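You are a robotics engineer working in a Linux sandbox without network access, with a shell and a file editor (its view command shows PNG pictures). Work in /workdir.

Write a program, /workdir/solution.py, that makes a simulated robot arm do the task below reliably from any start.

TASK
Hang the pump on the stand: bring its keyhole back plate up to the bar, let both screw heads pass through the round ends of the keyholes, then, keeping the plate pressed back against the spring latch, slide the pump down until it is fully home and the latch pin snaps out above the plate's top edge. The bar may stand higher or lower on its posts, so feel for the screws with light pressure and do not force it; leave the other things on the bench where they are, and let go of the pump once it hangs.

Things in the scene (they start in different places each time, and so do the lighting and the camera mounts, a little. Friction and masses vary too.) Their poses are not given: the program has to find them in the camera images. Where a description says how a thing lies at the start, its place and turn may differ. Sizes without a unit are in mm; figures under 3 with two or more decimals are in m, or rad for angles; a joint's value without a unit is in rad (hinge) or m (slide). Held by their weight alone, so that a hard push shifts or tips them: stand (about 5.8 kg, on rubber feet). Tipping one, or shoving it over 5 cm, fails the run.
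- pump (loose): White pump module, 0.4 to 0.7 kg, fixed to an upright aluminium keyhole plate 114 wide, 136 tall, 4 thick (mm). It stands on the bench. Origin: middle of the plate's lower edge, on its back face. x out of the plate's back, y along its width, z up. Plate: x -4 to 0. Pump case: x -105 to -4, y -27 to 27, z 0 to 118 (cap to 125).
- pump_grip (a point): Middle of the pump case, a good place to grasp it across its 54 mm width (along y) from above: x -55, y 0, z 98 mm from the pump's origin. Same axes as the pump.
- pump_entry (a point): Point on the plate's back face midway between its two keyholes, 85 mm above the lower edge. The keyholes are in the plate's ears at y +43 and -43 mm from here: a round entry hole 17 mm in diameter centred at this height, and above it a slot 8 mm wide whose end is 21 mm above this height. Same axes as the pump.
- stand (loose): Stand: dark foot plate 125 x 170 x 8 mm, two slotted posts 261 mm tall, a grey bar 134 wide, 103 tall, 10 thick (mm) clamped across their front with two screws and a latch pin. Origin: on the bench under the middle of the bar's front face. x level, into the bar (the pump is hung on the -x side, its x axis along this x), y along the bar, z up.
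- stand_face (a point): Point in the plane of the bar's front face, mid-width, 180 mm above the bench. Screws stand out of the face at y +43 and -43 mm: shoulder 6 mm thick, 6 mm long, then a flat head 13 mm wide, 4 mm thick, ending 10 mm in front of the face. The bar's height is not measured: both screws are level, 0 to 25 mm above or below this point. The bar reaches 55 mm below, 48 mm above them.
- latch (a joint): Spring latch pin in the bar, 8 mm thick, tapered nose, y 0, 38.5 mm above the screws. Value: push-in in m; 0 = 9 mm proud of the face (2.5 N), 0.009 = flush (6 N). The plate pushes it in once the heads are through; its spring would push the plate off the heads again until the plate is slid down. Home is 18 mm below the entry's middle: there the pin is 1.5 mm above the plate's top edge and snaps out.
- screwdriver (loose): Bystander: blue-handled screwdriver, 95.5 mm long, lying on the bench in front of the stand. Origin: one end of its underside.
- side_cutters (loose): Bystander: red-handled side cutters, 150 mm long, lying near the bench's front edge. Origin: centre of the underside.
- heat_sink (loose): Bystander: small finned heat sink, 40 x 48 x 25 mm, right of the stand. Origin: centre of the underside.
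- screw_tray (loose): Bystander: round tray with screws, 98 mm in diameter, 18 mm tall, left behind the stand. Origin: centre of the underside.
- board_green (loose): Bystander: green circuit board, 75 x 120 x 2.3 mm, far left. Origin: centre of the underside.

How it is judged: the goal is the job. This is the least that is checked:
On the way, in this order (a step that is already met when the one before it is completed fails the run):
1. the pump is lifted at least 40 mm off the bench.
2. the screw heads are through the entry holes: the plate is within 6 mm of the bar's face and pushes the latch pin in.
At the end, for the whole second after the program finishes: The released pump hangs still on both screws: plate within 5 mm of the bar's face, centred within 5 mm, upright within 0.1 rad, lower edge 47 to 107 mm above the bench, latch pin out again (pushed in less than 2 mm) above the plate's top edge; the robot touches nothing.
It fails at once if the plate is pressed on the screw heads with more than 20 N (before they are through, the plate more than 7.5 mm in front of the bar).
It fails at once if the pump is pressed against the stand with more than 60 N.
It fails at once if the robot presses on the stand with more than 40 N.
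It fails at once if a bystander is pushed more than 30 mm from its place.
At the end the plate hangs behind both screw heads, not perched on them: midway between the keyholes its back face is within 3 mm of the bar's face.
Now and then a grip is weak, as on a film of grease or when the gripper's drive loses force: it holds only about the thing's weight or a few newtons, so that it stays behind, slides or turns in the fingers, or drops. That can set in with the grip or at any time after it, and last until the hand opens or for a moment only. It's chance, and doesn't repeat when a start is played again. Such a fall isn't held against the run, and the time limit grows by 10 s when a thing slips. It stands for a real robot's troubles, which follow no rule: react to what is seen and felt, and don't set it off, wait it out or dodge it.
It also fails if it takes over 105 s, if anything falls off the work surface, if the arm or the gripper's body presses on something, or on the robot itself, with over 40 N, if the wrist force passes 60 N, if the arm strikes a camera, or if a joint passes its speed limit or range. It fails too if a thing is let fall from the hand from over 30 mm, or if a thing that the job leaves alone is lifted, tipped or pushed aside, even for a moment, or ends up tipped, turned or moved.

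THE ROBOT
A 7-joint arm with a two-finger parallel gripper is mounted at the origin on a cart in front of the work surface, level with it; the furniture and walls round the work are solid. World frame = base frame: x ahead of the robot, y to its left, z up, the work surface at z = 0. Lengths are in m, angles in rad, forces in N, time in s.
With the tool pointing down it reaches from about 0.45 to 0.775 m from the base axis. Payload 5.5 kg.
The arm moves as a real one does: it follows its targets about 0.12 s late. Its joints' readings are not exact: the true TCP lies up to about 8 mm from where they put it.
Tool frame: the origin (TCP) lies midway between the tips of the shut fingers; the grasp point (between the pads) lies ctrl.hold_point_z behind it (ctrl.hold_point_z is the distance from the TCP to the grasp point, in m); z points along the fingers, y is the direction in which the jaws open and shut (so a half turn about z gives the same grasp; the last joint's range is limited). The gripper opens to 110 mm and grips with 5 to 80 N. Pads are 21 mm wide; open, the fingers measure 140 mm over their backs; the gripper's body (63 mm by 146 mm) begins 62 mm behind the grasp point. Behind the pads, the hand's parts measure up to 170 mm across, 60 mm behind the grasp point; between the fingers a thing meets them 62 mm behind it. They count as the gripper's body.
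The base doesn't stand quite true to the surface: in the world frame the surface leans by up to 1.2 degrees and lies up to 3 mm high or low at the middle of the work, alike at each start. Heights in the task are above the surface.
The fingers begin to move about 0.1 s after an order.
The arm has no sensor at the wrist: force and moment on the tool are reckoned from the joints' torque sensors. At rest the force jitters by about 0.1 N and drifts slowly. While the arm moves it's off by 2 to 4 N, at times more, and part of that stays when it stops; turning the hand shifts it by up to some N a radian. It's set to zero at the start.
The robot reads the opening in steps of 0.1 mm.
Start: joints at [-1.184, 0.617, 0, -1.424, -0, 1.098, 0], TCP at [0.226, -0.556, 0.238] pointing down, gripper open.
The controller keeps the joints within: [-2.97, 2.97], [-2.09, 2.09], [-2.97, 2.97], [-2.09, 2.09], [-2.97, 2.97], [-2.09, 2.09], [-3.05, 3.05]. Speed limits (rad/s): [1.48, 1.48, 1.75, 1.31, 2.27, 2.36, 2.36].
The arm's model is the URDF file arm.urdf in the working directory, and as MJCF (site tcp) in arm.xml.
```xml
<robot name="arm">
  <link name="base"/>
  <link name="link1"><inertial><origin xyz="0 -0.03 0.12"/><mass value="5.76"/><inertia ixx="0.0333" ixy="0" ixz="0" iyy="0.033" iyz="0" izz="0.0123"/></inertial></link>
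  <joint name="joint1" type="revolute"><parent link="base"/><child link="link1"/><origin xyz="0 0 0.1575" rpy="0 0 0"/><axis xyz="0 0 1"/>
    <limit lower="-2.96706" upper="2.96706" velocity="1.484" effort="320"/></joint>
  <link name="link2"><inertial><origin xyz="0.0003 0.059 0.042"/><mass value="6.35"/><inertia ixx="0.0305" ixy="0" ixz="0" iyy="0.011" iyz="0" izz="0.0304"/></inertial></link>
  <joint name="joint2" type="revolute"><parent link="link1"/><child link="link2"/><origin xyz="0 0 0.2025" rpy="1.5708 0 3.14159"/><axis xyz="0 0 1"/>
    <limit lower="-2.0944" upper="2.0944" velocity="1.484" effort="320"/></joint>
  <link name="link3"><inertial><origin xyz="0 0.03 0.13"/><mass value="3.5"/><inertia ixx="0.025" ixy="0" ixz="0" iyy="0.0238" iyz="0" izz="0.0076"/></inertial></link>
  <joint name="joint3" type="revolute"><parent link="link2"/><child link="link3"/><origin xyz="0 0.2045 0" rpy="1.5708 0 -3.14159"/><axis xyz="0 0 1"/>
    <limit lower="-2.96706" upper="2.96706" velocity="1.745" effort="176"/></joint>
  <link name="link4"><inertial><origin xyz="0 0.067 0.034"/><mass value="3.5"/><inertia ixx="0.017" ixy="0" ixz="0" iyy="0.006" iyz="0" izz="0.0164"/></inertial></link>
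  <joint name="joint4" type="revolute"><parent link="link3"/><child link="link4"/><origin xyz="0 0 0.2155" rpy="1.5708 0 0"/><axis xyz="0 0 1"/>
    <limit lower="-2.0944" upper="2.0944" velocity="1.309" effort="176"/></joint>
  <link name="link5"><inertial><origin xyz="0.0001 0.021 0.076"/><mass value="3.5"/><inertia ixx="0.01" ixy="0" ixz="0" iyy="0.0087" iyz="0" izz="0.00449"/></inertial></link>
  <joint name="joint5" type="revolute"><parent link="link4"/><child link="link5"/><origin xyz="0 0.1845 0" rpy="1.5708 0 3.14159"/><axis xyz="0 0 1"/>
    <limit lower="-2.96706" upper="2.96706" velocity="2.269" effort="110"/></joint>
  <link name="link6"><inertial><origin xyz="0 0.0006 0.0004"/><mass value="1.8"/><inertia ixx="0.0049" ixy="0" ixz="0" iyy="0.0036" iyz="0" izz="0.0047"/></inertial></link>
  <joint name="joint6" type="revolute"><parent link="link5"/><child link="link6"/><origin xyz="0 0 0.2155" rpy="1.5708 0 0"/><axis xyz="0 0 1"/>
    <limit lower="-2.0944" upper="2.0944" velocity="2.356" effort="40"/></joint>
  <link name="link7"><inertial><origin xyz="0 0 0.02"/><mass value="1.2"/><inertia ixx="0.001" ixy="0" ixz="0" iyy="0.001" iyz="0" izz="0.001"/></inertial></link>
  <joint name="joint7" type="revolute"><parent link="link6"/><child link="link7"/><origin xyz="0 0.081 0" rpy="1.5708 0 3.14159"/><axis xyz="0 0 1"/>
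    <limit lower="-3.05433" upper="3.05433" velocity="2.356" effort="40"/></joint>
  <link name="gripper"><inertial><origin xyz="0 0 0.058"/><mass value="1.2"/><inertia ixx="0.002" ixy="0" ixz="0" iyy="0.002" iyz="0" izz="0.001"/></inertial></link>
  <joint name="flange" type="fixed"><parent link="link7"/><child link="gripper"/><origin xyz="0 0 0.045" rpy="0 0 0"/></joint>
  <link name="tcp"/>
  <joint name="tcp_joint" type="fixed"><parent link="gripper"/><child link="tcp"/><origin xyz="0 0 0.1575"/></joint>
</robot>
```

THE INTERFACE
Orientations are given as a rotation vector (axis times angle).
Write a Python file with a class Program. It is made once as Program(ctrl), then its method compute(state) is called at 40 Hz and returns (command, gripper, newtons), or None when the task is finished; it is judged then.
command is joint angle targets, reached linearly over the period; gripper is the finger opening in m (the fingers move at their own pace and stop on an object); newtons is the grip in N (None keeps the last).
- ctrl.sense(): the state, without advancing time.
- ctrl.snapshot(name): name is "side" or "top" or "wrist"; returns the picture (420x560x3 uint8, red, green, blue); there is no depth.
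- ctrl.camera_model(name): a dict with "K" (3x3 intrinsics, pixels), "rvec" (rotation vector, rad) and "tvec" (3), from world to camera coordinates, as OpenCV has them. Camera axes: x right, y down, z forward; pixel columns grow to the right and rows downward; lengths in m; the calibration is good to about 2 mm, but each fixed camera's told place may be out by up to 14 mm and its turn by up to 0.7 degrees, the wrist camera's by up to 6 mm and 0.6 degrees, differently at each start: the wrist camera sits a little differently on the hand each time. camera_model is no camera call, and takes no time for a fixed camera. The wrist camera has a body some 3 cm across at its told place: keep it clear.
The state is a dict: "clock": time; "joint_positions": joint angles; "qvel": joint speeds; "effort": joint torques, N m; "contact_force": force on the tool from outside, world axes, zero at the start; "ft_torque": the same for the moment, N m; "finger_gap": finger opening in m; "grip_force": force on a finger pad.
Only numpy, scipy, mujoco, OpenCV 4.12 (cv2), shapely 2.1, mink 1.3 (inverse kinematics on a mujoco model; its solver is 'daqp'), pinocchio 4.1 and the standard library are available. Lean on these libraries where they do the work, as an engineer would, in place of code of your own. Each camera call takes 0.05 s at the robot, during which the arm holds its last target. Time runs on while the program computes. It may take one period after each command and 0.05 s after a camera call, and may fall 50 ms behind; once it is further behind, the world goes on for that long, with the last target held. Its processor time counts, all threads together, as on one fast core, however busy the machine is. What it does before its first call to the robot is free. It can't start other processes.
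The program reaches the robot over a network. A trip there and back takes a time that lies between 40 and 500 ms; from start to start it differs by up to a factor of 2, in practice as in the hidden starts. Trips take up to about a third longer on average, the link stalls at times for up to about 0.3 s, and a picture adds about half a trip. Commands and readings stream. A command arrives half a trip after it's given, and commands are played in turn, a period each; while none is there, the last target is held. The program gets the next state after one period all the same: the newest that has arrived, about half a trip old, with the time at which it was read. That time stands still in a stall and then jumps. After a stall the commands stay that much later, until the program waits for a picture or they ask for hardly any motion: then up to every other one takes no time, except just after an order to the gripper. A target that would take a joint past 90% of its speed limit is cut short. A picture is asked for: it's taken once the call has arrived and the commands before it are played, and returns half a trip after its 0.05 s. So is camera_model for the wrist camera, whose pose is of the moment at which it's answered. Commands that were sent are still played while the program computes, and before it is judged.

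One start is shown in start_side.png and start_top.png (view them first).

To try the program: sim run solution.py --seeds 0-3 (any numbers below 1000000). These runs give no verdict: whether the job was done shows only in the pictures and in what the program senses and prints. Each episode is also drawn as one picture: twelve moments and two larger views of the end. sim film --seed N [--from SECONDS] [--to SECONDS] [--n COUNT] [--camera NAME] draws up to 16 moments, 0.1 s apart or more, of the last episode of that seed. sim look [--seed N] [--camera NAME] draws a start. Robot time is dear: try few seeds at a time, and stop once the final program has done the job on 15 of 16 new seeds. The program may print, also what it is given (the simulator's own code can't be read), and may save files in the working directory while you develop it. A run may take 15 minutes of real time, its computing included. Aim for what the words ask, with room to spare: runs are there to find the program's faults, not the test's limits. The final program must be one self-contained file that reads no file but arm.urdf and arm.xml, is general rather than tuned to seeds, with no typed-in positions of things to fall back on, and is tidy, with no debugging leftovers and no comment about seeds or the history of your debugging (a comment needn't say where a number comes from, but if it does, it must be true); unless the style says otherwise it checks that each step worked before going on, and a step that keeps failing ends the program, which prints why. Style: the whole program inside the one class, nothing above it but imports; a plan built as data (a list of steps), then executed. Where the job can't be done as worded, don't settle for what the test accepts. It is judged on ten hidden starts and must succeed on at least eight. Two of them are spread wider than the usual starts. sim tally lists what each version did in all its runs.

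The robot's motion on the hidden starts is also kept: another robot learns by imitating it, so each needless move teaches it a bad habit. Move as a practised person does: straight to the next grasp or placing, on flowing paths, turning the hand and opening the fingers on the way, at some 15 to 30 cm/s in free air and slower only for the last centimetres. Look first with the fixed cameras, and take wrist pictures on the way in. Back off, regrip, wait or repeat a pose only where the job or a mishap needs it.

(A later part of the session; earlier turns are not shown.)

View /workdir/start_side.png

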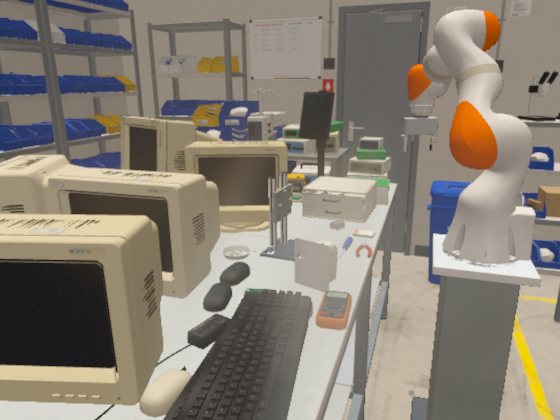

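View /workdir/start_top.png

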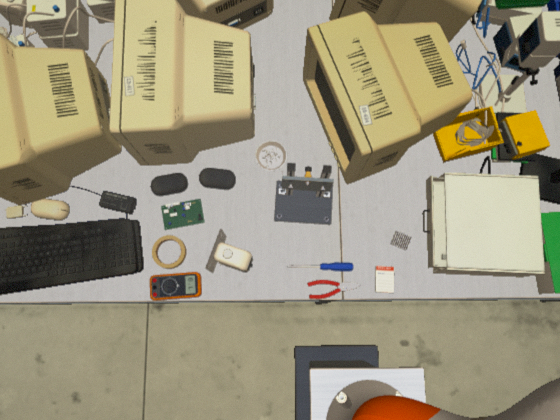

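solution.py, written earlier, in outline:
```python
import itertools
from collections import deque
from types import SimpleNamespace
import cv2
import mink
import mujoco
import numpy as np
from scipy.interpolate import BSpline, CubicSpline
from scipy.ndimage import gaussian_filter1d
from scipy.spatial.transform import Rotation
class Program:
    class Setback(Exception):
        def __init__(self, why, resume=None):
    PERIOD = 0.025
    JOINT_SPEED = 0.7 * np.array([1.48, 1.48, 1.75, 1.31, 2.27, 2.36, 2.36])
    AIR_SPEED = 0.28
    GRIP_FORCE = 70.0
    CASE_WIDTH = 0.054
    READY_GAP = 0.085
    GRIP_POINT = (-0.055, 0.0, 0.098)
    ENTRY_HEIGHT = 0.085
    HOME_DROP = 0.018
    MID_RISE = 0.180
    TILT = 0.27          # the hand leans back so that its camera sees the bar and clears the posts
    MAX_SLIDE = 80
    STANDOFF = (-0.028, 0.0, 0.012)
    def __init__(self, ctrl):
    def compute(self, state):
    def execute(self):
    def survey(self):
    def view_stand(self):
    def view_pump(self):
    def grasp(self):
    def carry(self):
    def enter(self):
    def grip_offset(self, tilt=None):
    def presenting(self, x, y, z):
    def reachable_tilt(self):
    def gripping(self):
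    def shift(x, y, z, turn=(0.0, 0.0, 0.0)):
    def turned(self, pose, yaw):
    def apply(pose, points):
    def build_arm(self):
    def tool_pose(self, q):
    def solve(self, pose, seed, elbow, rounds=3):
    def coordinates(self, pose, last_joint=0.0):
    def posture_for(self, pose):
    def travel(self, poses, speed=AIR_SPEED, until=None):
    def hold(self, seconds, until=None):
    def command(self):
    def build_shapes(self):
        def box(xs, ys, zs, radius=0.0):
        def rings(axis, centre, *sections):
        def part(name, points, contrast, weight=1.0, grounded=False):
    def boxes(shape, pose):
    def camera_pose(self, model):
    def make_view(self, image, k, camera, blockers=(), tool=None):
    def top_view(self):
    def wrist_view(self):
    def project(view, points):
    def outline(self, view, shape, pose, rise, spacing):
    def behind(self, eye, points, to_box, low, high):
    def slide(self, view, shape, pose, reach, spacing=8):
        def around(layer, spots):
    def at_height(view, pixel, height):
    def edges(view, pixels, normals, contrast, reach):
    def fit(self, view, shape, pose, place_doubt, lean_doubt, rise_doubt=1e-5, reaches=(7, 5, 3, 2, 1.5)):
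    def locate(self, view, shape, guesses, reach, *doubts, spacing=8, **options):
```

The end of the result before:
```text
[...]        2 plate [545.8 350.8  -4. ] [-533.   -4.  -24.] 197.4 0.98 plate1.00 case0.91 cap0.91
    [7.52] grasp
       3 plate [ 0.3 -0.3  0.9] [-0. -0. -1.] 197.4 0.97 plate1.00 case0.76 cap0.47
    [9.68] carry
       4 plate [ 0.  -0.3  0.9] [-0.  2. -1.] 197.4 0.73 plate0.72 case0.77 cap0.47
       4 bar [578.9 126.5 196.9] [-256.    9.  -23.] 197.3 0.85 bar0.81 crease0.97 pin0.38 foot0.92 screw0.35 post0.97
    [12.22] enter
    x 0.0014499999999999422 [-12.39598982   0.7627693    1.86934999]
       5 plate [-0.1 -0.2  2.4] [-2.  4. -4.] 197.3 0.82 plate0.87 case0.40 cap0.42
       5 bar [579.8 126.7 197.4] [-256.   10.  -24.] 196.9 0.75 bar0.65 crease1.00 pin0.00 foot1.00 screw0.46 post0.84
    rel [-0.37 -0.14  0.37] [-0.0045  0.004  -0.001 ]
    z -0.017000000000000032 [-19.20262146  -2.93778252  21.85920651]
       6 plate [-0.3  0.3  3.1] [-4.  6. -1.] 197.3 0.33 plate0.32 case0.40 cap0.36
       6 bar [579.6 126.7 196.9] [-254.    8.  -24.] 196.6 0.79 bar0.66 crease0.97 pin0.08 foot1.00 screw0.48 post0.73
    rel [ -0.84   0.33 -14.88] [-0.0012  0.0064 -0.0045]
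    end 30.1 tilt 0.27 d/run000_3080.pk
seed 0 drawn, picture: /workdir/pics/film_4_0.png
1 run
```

```bash
cd /workdir; python -c "import matplotlib" ; cat > show.py <<'E'
import pickle,sys,glob,numpy as np,cv2
from solution import Program
from types import SimpleNamespace as NS
class C:
    hold_point_z=.0125
    def sense(s): return dict(joint_positions=[-1.184,.617,0,-1.424,0,1.098,0])
P=Program(C())
def load(n): return pickle.load(open(glob.glob(f'd/run{int(n):03d}*')[0],'rb'))
def draw(d,i,f=1.6):
    v=d['views'][i];im=cv2.resize(cv2.convertScaleAbs(v['image'][:,:,::-1],alpha=1.3),None,fx=f,fy=f,interpolation=cv2.INTER_CUBIC)
    for n,nm,T,r,cam in d['fits']:
        if n==i and nm!='pad':
            V=P.make_view(v['image'],v['k'],cam,v['blockers'])
            for u in P.outline(V,P.pump_shape if nm=='plate' else P.stand_shape,T,r,6)[1]: cv2.circle(im,tuple((((u+.5)*f-.5)*16).astype(int)),12,(0,0,255) if nm=='plate' else (0,255,0),-1,cv2.LINE_AA,4)
    cv2.putText(im,f"{i} {v['stage']} {v['t']:.1f}",(5,im.shape[0]-10),0,.7,(0,255,255),2);return im
def grid(ims,c):
    ims=ims+[ims[0]*0]*(-len(ims)%c);cv2.imwrite('v.png',np.vstack([np.hstack(ims[i:i+c]) for i in range(0,len(ims),c)]))
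def trace(d,t0,t1,k):
    np.set_printoptions(suppress=True,linewidth=200)
    for st,r in d['log'][::k]:
        if t0<=r[0]<=t1: print(f'{st[:6]:6} {r[0]:.2f}',*[f'{x*1e3:6.1f}' for x in r[1:4]],'|',*[f'{x*1e3:6.1f}' for x in r[4:7]],'|',*[f'{x:5.1f}' for x in r[7:10]],'|',*[f'{x:5.2f}' for x in r[10:13]],f'| {r[13]*1e3:.1f} {r[14]:.0f}')
if __name__=='__main__':
    d=load(sys.argv[1])
    if sys.argv[2]=='t': trace(d,float(sys.argv[3]),float(sys.argv[4]),int(sys.argv[5]))
    else:
        L=list(map(int,sys.argv[2:]));grid([draw(d,i,1.6 if len(L)<7 else 1.1) for i in L],2 if len(L)<7 else 3)
E
python show.py 0 t 7.5 31 8; python show.py 0 1 3 4 5 6 7
```

View /workdir/v.png

View /workdir/pics/film_4_0.png

```text
grasp  7.64    nan    nan    nan |    nan    nan    nan |  -3.3   0.3  -1.4 |  0.32  0.87 -0.20 | 84.9 0
grasp  7.83    nan    nan    nan |    nan    nan    nan |  -3.3   0.2  -1.4 |  0.32  0.88 -0.20 | 84.9 0
grasp  8.04    nan    nan    nan |    nan    nan    nan |  -3.1   0.6  -0.5 |  0.35  0.80 -0.18 | 84.9 0
grasp  8.23    nan    nan    nan |    nan    nan    nan |  -3.7  -0.3   0.5 |  0.17  0.92 -0.22 | 84.9 0
grasp  8.44    nan    nan    nan |    nan    nan    nan |  -3.8  -0.5  -0.7 |  0.18  0.96 -0.23 | 84.9 0
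grasp  8.64    nan    nan    nan |    nan    nan    nan |  -3.5  -0.3  -2.0 |  0.24  0.93 -0.21 | 84.9 0
grasp  8.83    nan    nan    nan |    nan    nan    nan |  -3.2   0.0  -2.2 |  0.30  0.89 -0.20 | 84.9 0
grasp  9.04    nan    nan    nan |    nan    nan    nan |  -3.5  -0.2  -1.3 |  0.24  0.92 -0.21 | 84.9 0
grasp  9.22  -86.7  213.2 -111.5 |  -86.7  213.2 -111.5 |  -3.5  -1.2  -0.9 |  0.16  0.97 -0.23 | 53.1 70
carry  9.78  -86.5  212.8 -110.5 |  -86.5  212.8 -110.6 |  -3.6  -1.3  -0.6 |  0.12  1.02 -0.25 | 53.1 70
carry  9.98  -86.5  212.6 -104.0 |  -86.5  212.8 -110.6 |  -3.6  -1.3  -0.7 |  0.10  1.01 -0.25 | 53.1 70
carry  10.17  -86.2  209.3  -72.0 |  -86.7  212.6 -109.5 |  -2.9  -0.9  -7.7 |  0.44  1.17 -0.20 | 53.1 70
carry  10.38  -84.0  196.0  -31.3 |  -86.7  211.4  -91.3 |  -3.2  -0.5  -8.5 |  0.49  1.25 -0.20 | 53.1 70
carry  10.58  -78.5  167.4   -2.3 |  -85.4  203.7  -51.3 |  -3.3   0.4  -6.6 |  0.55  1.19 -0.18 | 53.1 70
carry  10.75  -70.9  129.2    6.7 |  -82.6  188.7  -21.5 |  -4.0   0.7  -6.2 |  0.56  1.28 -0.20 | 53.1 70
carry  10.97  -61.0   89.6    9.4 |  -75.5  153.2    2.0 |  -3.0  -0.4  -6.4 |  0.44  1.18 -0.18 | 53.1 70
carry  11.17  -48.2   49.7   11.2 |  -67.6  115.9    7.4 |  -4.4  -1.9  -8.0 |  0.26  1.50 -0.28 | 53.1 70
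carry  11.38  -34.1   14.0   11.9 |  -56.3   74.5    9.9 |  -4.7  -1.9  -6.8 |  0.20  1.55 -0.28 | 53.1 70
carry  11.57  -28.3    0.6   12.0 |  -43.2   36.7   11.3 |  -3.7  -1.7  -7.5 |  0.22  1.41 -0.25 | 53.1 70
carry  11.78  -28.0   -0.0   12.0 |  -31.2    7.0   11.7 |  -2.6  -3.6  -7.0 | -0.04  1.35 -0.29 | 53.1 70
enter  12.34  -28.5   -0.1   11.1 |  -28.6   -0.2   10.8 |  -2.7  -1.4  -7.5 |  0.17  1.26 -0.20 | 53.1 70
enter  12.54  -28.1   -0.1   10.5 |  -28.6   -0.2   10.8 |  -2.7  -1.4  -7.6 |  0.17  1.26 -0.20 | 53.1 70
enter  12.72  -24.7   -0.0    5.8 |  -28.6   -0.2   10.8 |  -2.8  -1.3  -7.4 |  0.18  1.26 -0.20 | 53.1 70
enter  12.93  -17.8   -0.0    0.7 |  -27.4   -0.2    9.0 |  -3.0  -1.8  -6.8 |  0.09  1.27 -0.21 | 53.1 70
enter  13.13  -14.2    0.0    0.0 |  -22.6   -0.1    3.5 |  -3.1  -1.9  -6.8 |  0.07  1.32 -0.22 | 53.1 70
enter  13.34  -14.0    0.0    0.0 |  -16.2   -0.2    0.1 |  -3.8  -2.7  -7.1 | -0.02  1.52 -0.32 | 53.1 70
enter  13.54  -14.0    0.0    0.0 |  -14.3   -0.2   -0.2 |  -4.7  -2.3  -6.8 |  0.07  1.61 -0.33 | 53.1 70
enter  13.74  -14.0    0.0    0.0 |  -14.2   -0.1   -0.3 |  -4.6  -2.5  -6.8 |  0.06  1.60 -0.32 | 53.1 70
enter  13.94  -14.0    0.0    0.0 |  -14.2   -0.1   -0.2 |  -4.7  -2.5  -6.8 |  0.07  1.60 -0.32 | 53.1 70
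enter  14.12  -14.0    0.0    0.0 |  -14.2   -0.1   -0.2 |  -4.7  -2.4  -6.8 |  0.05  1.61 -0.33 | 53.1 70
enter  14.33  -13.6   -0.0    0.0 |  -14.2   -0.1   -0.3 |  -4.6  -2.4  -6.8 |  0.05  1.61 -0.33 | 53.1 70
enter  14.53  -13.2   -0.0    0.0 |  -14.0   -0.1   -0.2 |  -4.6  -2.5  -6.7 |  0.04  1.61 -0.33 | 53.1 70
enter  14.74  -12.8   -0.0    0.0 |  -13.6   -0.1   -0.2 |  -4.6  -2.5  -7.1 |  0.05  1.60 -0.32 | 53.1 70
enter  14.94  -12.4   -0.0    0.0 |  -13.2   -0.1   -0.2 |  -4.5  -2.6  -7.0 |  0.06  1.59 -0.32 | 53.1 70
enter  15.14  -12.0   -0.0    0.0 |  -12.8   -0.1   -0.2 |  -4.8  -2.6  -7.0 |  0.04  1.63 -0.34 | 53.1 70
enter  15.32  -11.6   -0.0    0.0 |  -12.5   -0.1   -0.3 |  -4.5  -2.8  -6.8 |  0.01  1.61 -0.35 | 53.1 70
enter  15.54  -11.2   -0.0    0.0 |  -12.0   -0.1   -0.2 |  -4.7  -2.9  -7.0 |  0.00  1.64 -0.35 | 53.1 70
enter  15.73  -10.8   -0.0    0.0 |  -11.6   -0.1   -0.2 |  -4.3  -2.6  -7.0 |  0.02  1.56 -0.32 | 53.1 70
enter  15.94  -10.4   -0.0    0.0 |  -11.2   -0.1   -0.3 |  -4.6  -2.4  -7.2 |  0.07  1.60 -0.33 | 53.1 70
enter  16.14  -10.0   -0.0    0.0 |  -10.8   -0.1   -0.3 |  -4.6  -2.4  -7.1 |  0.09  1.61 -0.33 | 53.1 70
enter  16.32   -9.6   -0.0    0.0 |  -10.5   -0.1   -0.3 |  -4.8  -2.4  -7.0 |  0.07  1.63 -0.33 | 53.1 70
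enter  16.54   -9.2   -0.0    0.0 |  -10.0   -0.1   -0.2 |  -4.6  -2.3  -7.1 |  0.10  1.59 -0.33 | 53.1 70
enter  16.73   -8.8   -0.0    0.0 |   -9.6   -0.1   -0.3 |  -4.7  -2.2  -7.1 |  0.12  1.61 -0.33 | 53.1 70
enter  16.94   -8.4   -0.0    0.0 |   -9.3   -0.1   -0.3 |  -6.0  -2.3  -7.4 |  0.17  1.82 -0.32 | 53.1 70
enter  17.14   -8.0   -0.0    0.0 |   -9.0   -0.1   -0.3 |  -7.1  -2.2  -7.3 |  0.21  1.99 -0.32 | 53.1 70
enter  17.33   -7.6   -0.0    0.0 |   -8.6   -0.2   -0.4 |  -7.2  -2.3  -7.5 |  0.20  2.01 -0.32 | 53.1 70
enter  17.54   -7.2   -0.0    0.0 |   -8.2   -0.1   -0.4 |  -7.3  -2.7  -7.6 |  0.15  2.06 -0.34 | 53.1 70
enter  17.74   -6.8   -0.0    0.0 |   -7.8   -0.1   -0.4 |  -7.9  -2.7  -7.8 |  0.20  2.13 -0.34 | 53.1 70
enter  17.94   -6.4   -0.0    0.0 |   -7.4   -0.1   -0.4 |  -7.8  -2.5  -7.9 |  0.23  2.12 -0.33 | 53.1 70
enter  18.14   -6.0   -0.0    0.0 |   -7.0   -0.1   -0.4 |  -7.8  -2.3  -7.6 |  0.23  2.10 -0.30 | 53.1 70
enter  18.33   -5.6   -0.0    0.0 |   -6.6   -0.1   -0.4 |  -7.8  -2.6  -7.9 |  0.21  2.13 -0.32 | 53.1 70
enter  18.53   -5.2   -0.0    0.0 |   -6.3   -0.1   -0.4 |  -7.9  -2.6  -7.5 |  0.19  2.12 -0.31 | 53.1 70
enter  18.73   -4.8   -0.0    0.0 |   -5.9   -0.1   -0.4 |  -8.2  -2.5  -7.7 |  0.23  2.19 -0.32 | 53.1 70
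enter  18.94   -4.4   -0.0    0.0 |   -5.5   -0.1   -0.4 |  -8.0  -2.7  -7.7 |  0.22  2.16 -0.31 | 53.1 70
enter  19.14   -4.0   -0.0    0.0 |   -5.1   -0.1   -0.4 |  -8.2  -2.6  -7.8 |  0.22  2.17 -0.29 | 53.1 70
enter  19.34   -3.6   -0.0    0.0 |   -4.7   -0.1   -0.4 |  -8.4  -2.4  -7.9 |  0.25  2.22 -0.31 | 53.1 70
enter  19.54   -3.2   -0.0    0.0 |   -4.3   -0.1   -0.4 |  -8.4  -2.3  -7.8 |  0.27  2.20 -0.29 | 53.1 70
enter  19.74   -2.8   -0.0    0.0 |   -3.9   -0.1   -0.4 |  -8.6  -2.1  -7.6 |  0.30  2.20 -0.27 | 53.1 70
enter  19.93   -2.4   -0.0    0.0 |   -3.5   -0.1   -0.4 |  -8.6  -2.1  -7.6 |  0.31  2.22 -0.27 | 53.1 70
enter  20.13   -2.0   -0.0    0.0 |   -3.1   -0.1   -0.4 |  -8.9  -1.8  -7.5 |  0.35  2.24 -0.26 | 53.1 70
enter  20.33   -1.6   -0.0    0.0 |   -2.7   -0.1   -0.4 |  -8.9  -1.8  -7.5 |  0.35  2.26 -0.26 | 53.1 70
enter  20.54   -1.2   -0.0    0.0 |   -2.3   -0.1   -0.4 |  -8.8  -1.9  -7.5 |  0.35  2.23 -0.24 | 53.1 70
enter  20.74   -0.8   -0.0    0.0 |   -1.9   -0.1   -0.5 |  -8.8  -1.8  -7.7 |  0.35  2.23 -0.24 | 53.1 70
enter  20.93   -0.4   -0.0    0.0 |   -1.6   -0.1   -0.5 |  -9.1  -1.8  -7.8 |  0.38  2.29 -0.24 | 53.1 70
enter  21.15   -0.0   -0.0    0.0 |   -1.1   -0.1   -0.5 |  -9.3  -1.7  -7.6 |  0.38  2.30 -0.24 | 53.1 70
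enter  21.33    0.4   -0.0    0.0 |   -0.8   -0.1   -0.5 |  -9.5  -1.6  -7.4 |  0.40  2.34 -0.25 | 53.1 70
enter  21.52    0.8   -0.0    0.0 |   -0.5   -0.1   -0.5 | -11.6  -1.6  -6.1 |  0.52  2.70 -0.17 | 53.1 70
enter  21.74    1.2   -0.0    0.0 |   -0.2   -0.1   -0.6 | -14.2  -1.8  -5.5 |  0.67  3.21 -0.14 | 53.1 70
enter  21.95    1.4   -0.0    0.0 |    0.0   -0.1   -0.7 | -16.8  -1.7  -5.0 |  0.77  3.67 -0.15 | 53.1 70
enter  22.14    1.4   -0.0    0.0 |    0.4   -0.2   -0.7 | -16.6  -1.7  -5.1 |  0.78  3.71 -0.16 | 53.1 70
enter  22.15    1.4   -0.0    0.0 |    0.4   -0.2   -0.7 | -16.8  -1.7  -5.2 |  0.78  3.74 -0.16 | 53.1 70
enter  22.54    1.4   -0.0    0.0 |    0.5   -0.2   -0.7 | -16.9  -1.7  -4.9 |  0.80  3.76 -0.17 | 53.1 70
enter  22.73    1.4   -0.0    0.0 |    0.5   -0.2   -0.7 | -17.0  -1.6  -5.0 |  0.80  3.78 -0.17 | 53.1 70
enter  23.25    0.7    0.0   -1.0 |    0.5   -0.2   -0.7 | -16.9  -1.7  -5.1 |  0.80  3.78 -0.17 | 53.1 70
enter  23.46    0.7    0.0   -2.6 |   -0.0   -0.1   -1.0 | -16.9  -1.4  -4.7 |  0.81  3.67 -0.15 | 53.1 70
enter  23.66    0.7    0.0   -4.2 |   -0.2   -0.2   -2.3 | -14.5  -2.3  -5.3 |  0.55  3.30 -0.16 | 53.1 70
enter  23.86    0.7    0.0   -5.8 |   -0.2   -0.2   -3.8 | -14.5  -2.5  -5.5 |  0.53  3.29 -0.16 | 53.1 70
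enter  24.06    0.7    0.0   -7.4 |   -0.2   -0.2   -5.3 | -14.4  -2.3  -5.9 |  0.57  3.27 -0.17 | 53.1 70
enter  24.06    0.7    0.0   -9.0 |   -0.2   -0.2   -5.3 | -14.4  -2.3  -5.9 |  0.57  3.27 -0.17 | 53.1 70
enter  24.46    0.7    0.0  -10.6 |   -0.2   -0.2   -7.3 | -14.1  -2.7  -5.3 |  0.48  3.20 -0.18 | 53.1 70
enter  24.66    0.7    0.0  -12.2 |   -0.2   -0.2   -8.6 | -14.4  -2.0  -5.1 |  0.56  3.22 -0.18 | 53.1 70
enter  24.86    0.7    0.0  -13.2 |   -0.2   -0.2  -10.1 | -14.8  -2.0  -5.2 |  0.59  3.29 -0.20 | 53.1 70
enter  25.03    0.7    0.0  -13.6 |   -0.2   -0.2  -11.5 |  -8.4  -1.0 -11.6 |  0.49  2.62 -0.25 | 53.1 70
enter  25.25    0.7    0.0  -14.0 |   -0.2   -0.2  -13.4 | -12.1  -2.3  -9.3 |  0.53  3.07 -0.17 | 53.1 70
enter  25.45    0.7    0.0  -14.4 |   -0.2   -0.2  -14.3 | -12.4  -2.1  -7.9 |  0.51  3.04 -0.14 | 53.1 70
enter  25.66    0.7    0.0  -14.8 |   -0.1   -0.2  -14.8 | -13.4  -2.2  -5.4 |  0.49  3.11 -0.16 | 53.1 70
enter  25.86    0.7    0.0  -15.2 |   -0.1   -0.2  -15.1 | -13.7  -2.1  -5.1 |  0.50  3.14 -0.16 | 53.1 70
enter  26.06    0.7    0.0  -15.6 |   -0.1   -0.2  -15.5 | -13.5  -2.2  -4.7 |  0.49  3.11 -0.16 | 53.1 70
enter  26.26    0.7    0.0  -16.0 |   -0.1   -0.2  -15.9 | -13.4  -2.3  -5.0 |  0.46  3.12 -0.17 | 53.1 70
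enter  26.46    0.7    0.0  -16.4 |   -0.1   -0.1  -16.3 | -15.1  -3.0  -1.3 |  0.50  3.23 -0.22 | 53.1 70
enter  26.65    0.7    0.0  -16.8 |   -0.1   -0.1  -16.5 | -17.5  -4.0   3.9 |  0.42  3.42 -0.28 | 53.1 70
enter  26.84    0.7    0.0  -17.0 |   -0.1   -0.1  -16.8 | -20.7  -4.9   9.9 |  0.31  3.66 -0.35 | 53.1 70
enter  26.92    0.7    0.0  -17.0 |   -0.1   -0.1  -16.9 | -21.8  -5.2  11.9 |  0.29  3.76 -0.37 | 53.1 70
enter  27.25    0.7    0.0  -17.0 |   -0.1   -0.0  -17.1 | -23.8  -5.4  15.0 |  0.28  3.91 -0.41 | 53.1 70
enter  27.46    0.7    0.0  -17.0 |   -0.1   -0.0  -17.1 | -23.8  -5.4  14.9 |  0.28  3.91 -0.41 | 53.1 70
enter  27.98    0.7    0.0  -17.0 |   -0.1   -0.0  -17.1 | -23.8  -5.3  14.6 |  0.28  3.92 -0.42 | 53.1 70
enter  28.16    0.7    0.0  -17.0 |    0.2    0.0  -17.1 |  -3.7  -2.4  -1.9 | -0.03  1.12 -0.27 | 57.9 0
enter  28.37    0.7    0.0  -17.0 |    0.7    0.0  -17.0 |  -4.0  -2.6  -2.1 | -0.05  1.16 -0.29 | 84.6 0
enter  28.42    0.7    0.0  -17.0 |    0.7    0.0  -17.0 |  -4.0  -2.5  -2.0 | -0.04  1.14 -0.28 | 84.8 0
enter  28.78    0.7    0.0  -17.0 |    0.6   -0.0  -17.0 |  -3.9  -2.5  -2.0 | -0.03  1.15 -0.29 | 84.9 0
enter  28.98    0.7    0.0  -17.0 |    0.6    0.0  -17.0 |  -3.9  -2.5  -2.0 | -0.04  1.15 -0.29 | 84.9 0
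enter  29.17    0.6   -0.0  -16.9 |    0.6    0.0  -17.0 |  -3.9  -2.6  -2.1 | -0.03  1.15 -0.29 | 84.9 0
enter  29.38   -1.0   -0.0  -11.1 |    0.6   -0.0  -17.0 |  -3.8  -2.6  -2.1 | -0.04  1.14 -0.29 | 84.9 0
enter  29.58   -7.3   -0.0   11.7 |    0.3   -0.0  -16.0 |  -4.2  -2.4  -2.9 |  0.00  1.22 -0.30 | 84.9 0
enter  29.78  -13.8   -0.0   34.7 |   -3.0   -0.1   -4.2 |  -4.2  -1.1  -2.9 |  0.19  1.18 -0.28 | 84.9 0
enter  29.98  -15.4   -0.0   40.7 |   -9.7    0.0   20.5 |  -3.9  -1.4  -0.8 |  0.09  1.08 -0.24 | 84.9 0
enter  30.15  -15.5   -0.0   40.8 |  -14.0    0.1   35.9 |  -3.7  -1.6  -0.1 |  0.05  1.00 -0.23 | 84.9 0
Traceback (most recent call last):
  File "<string>", line 1, in <module>
    import matplotlib
ModuleNotFoundError: No module named 'matplotlib'
```

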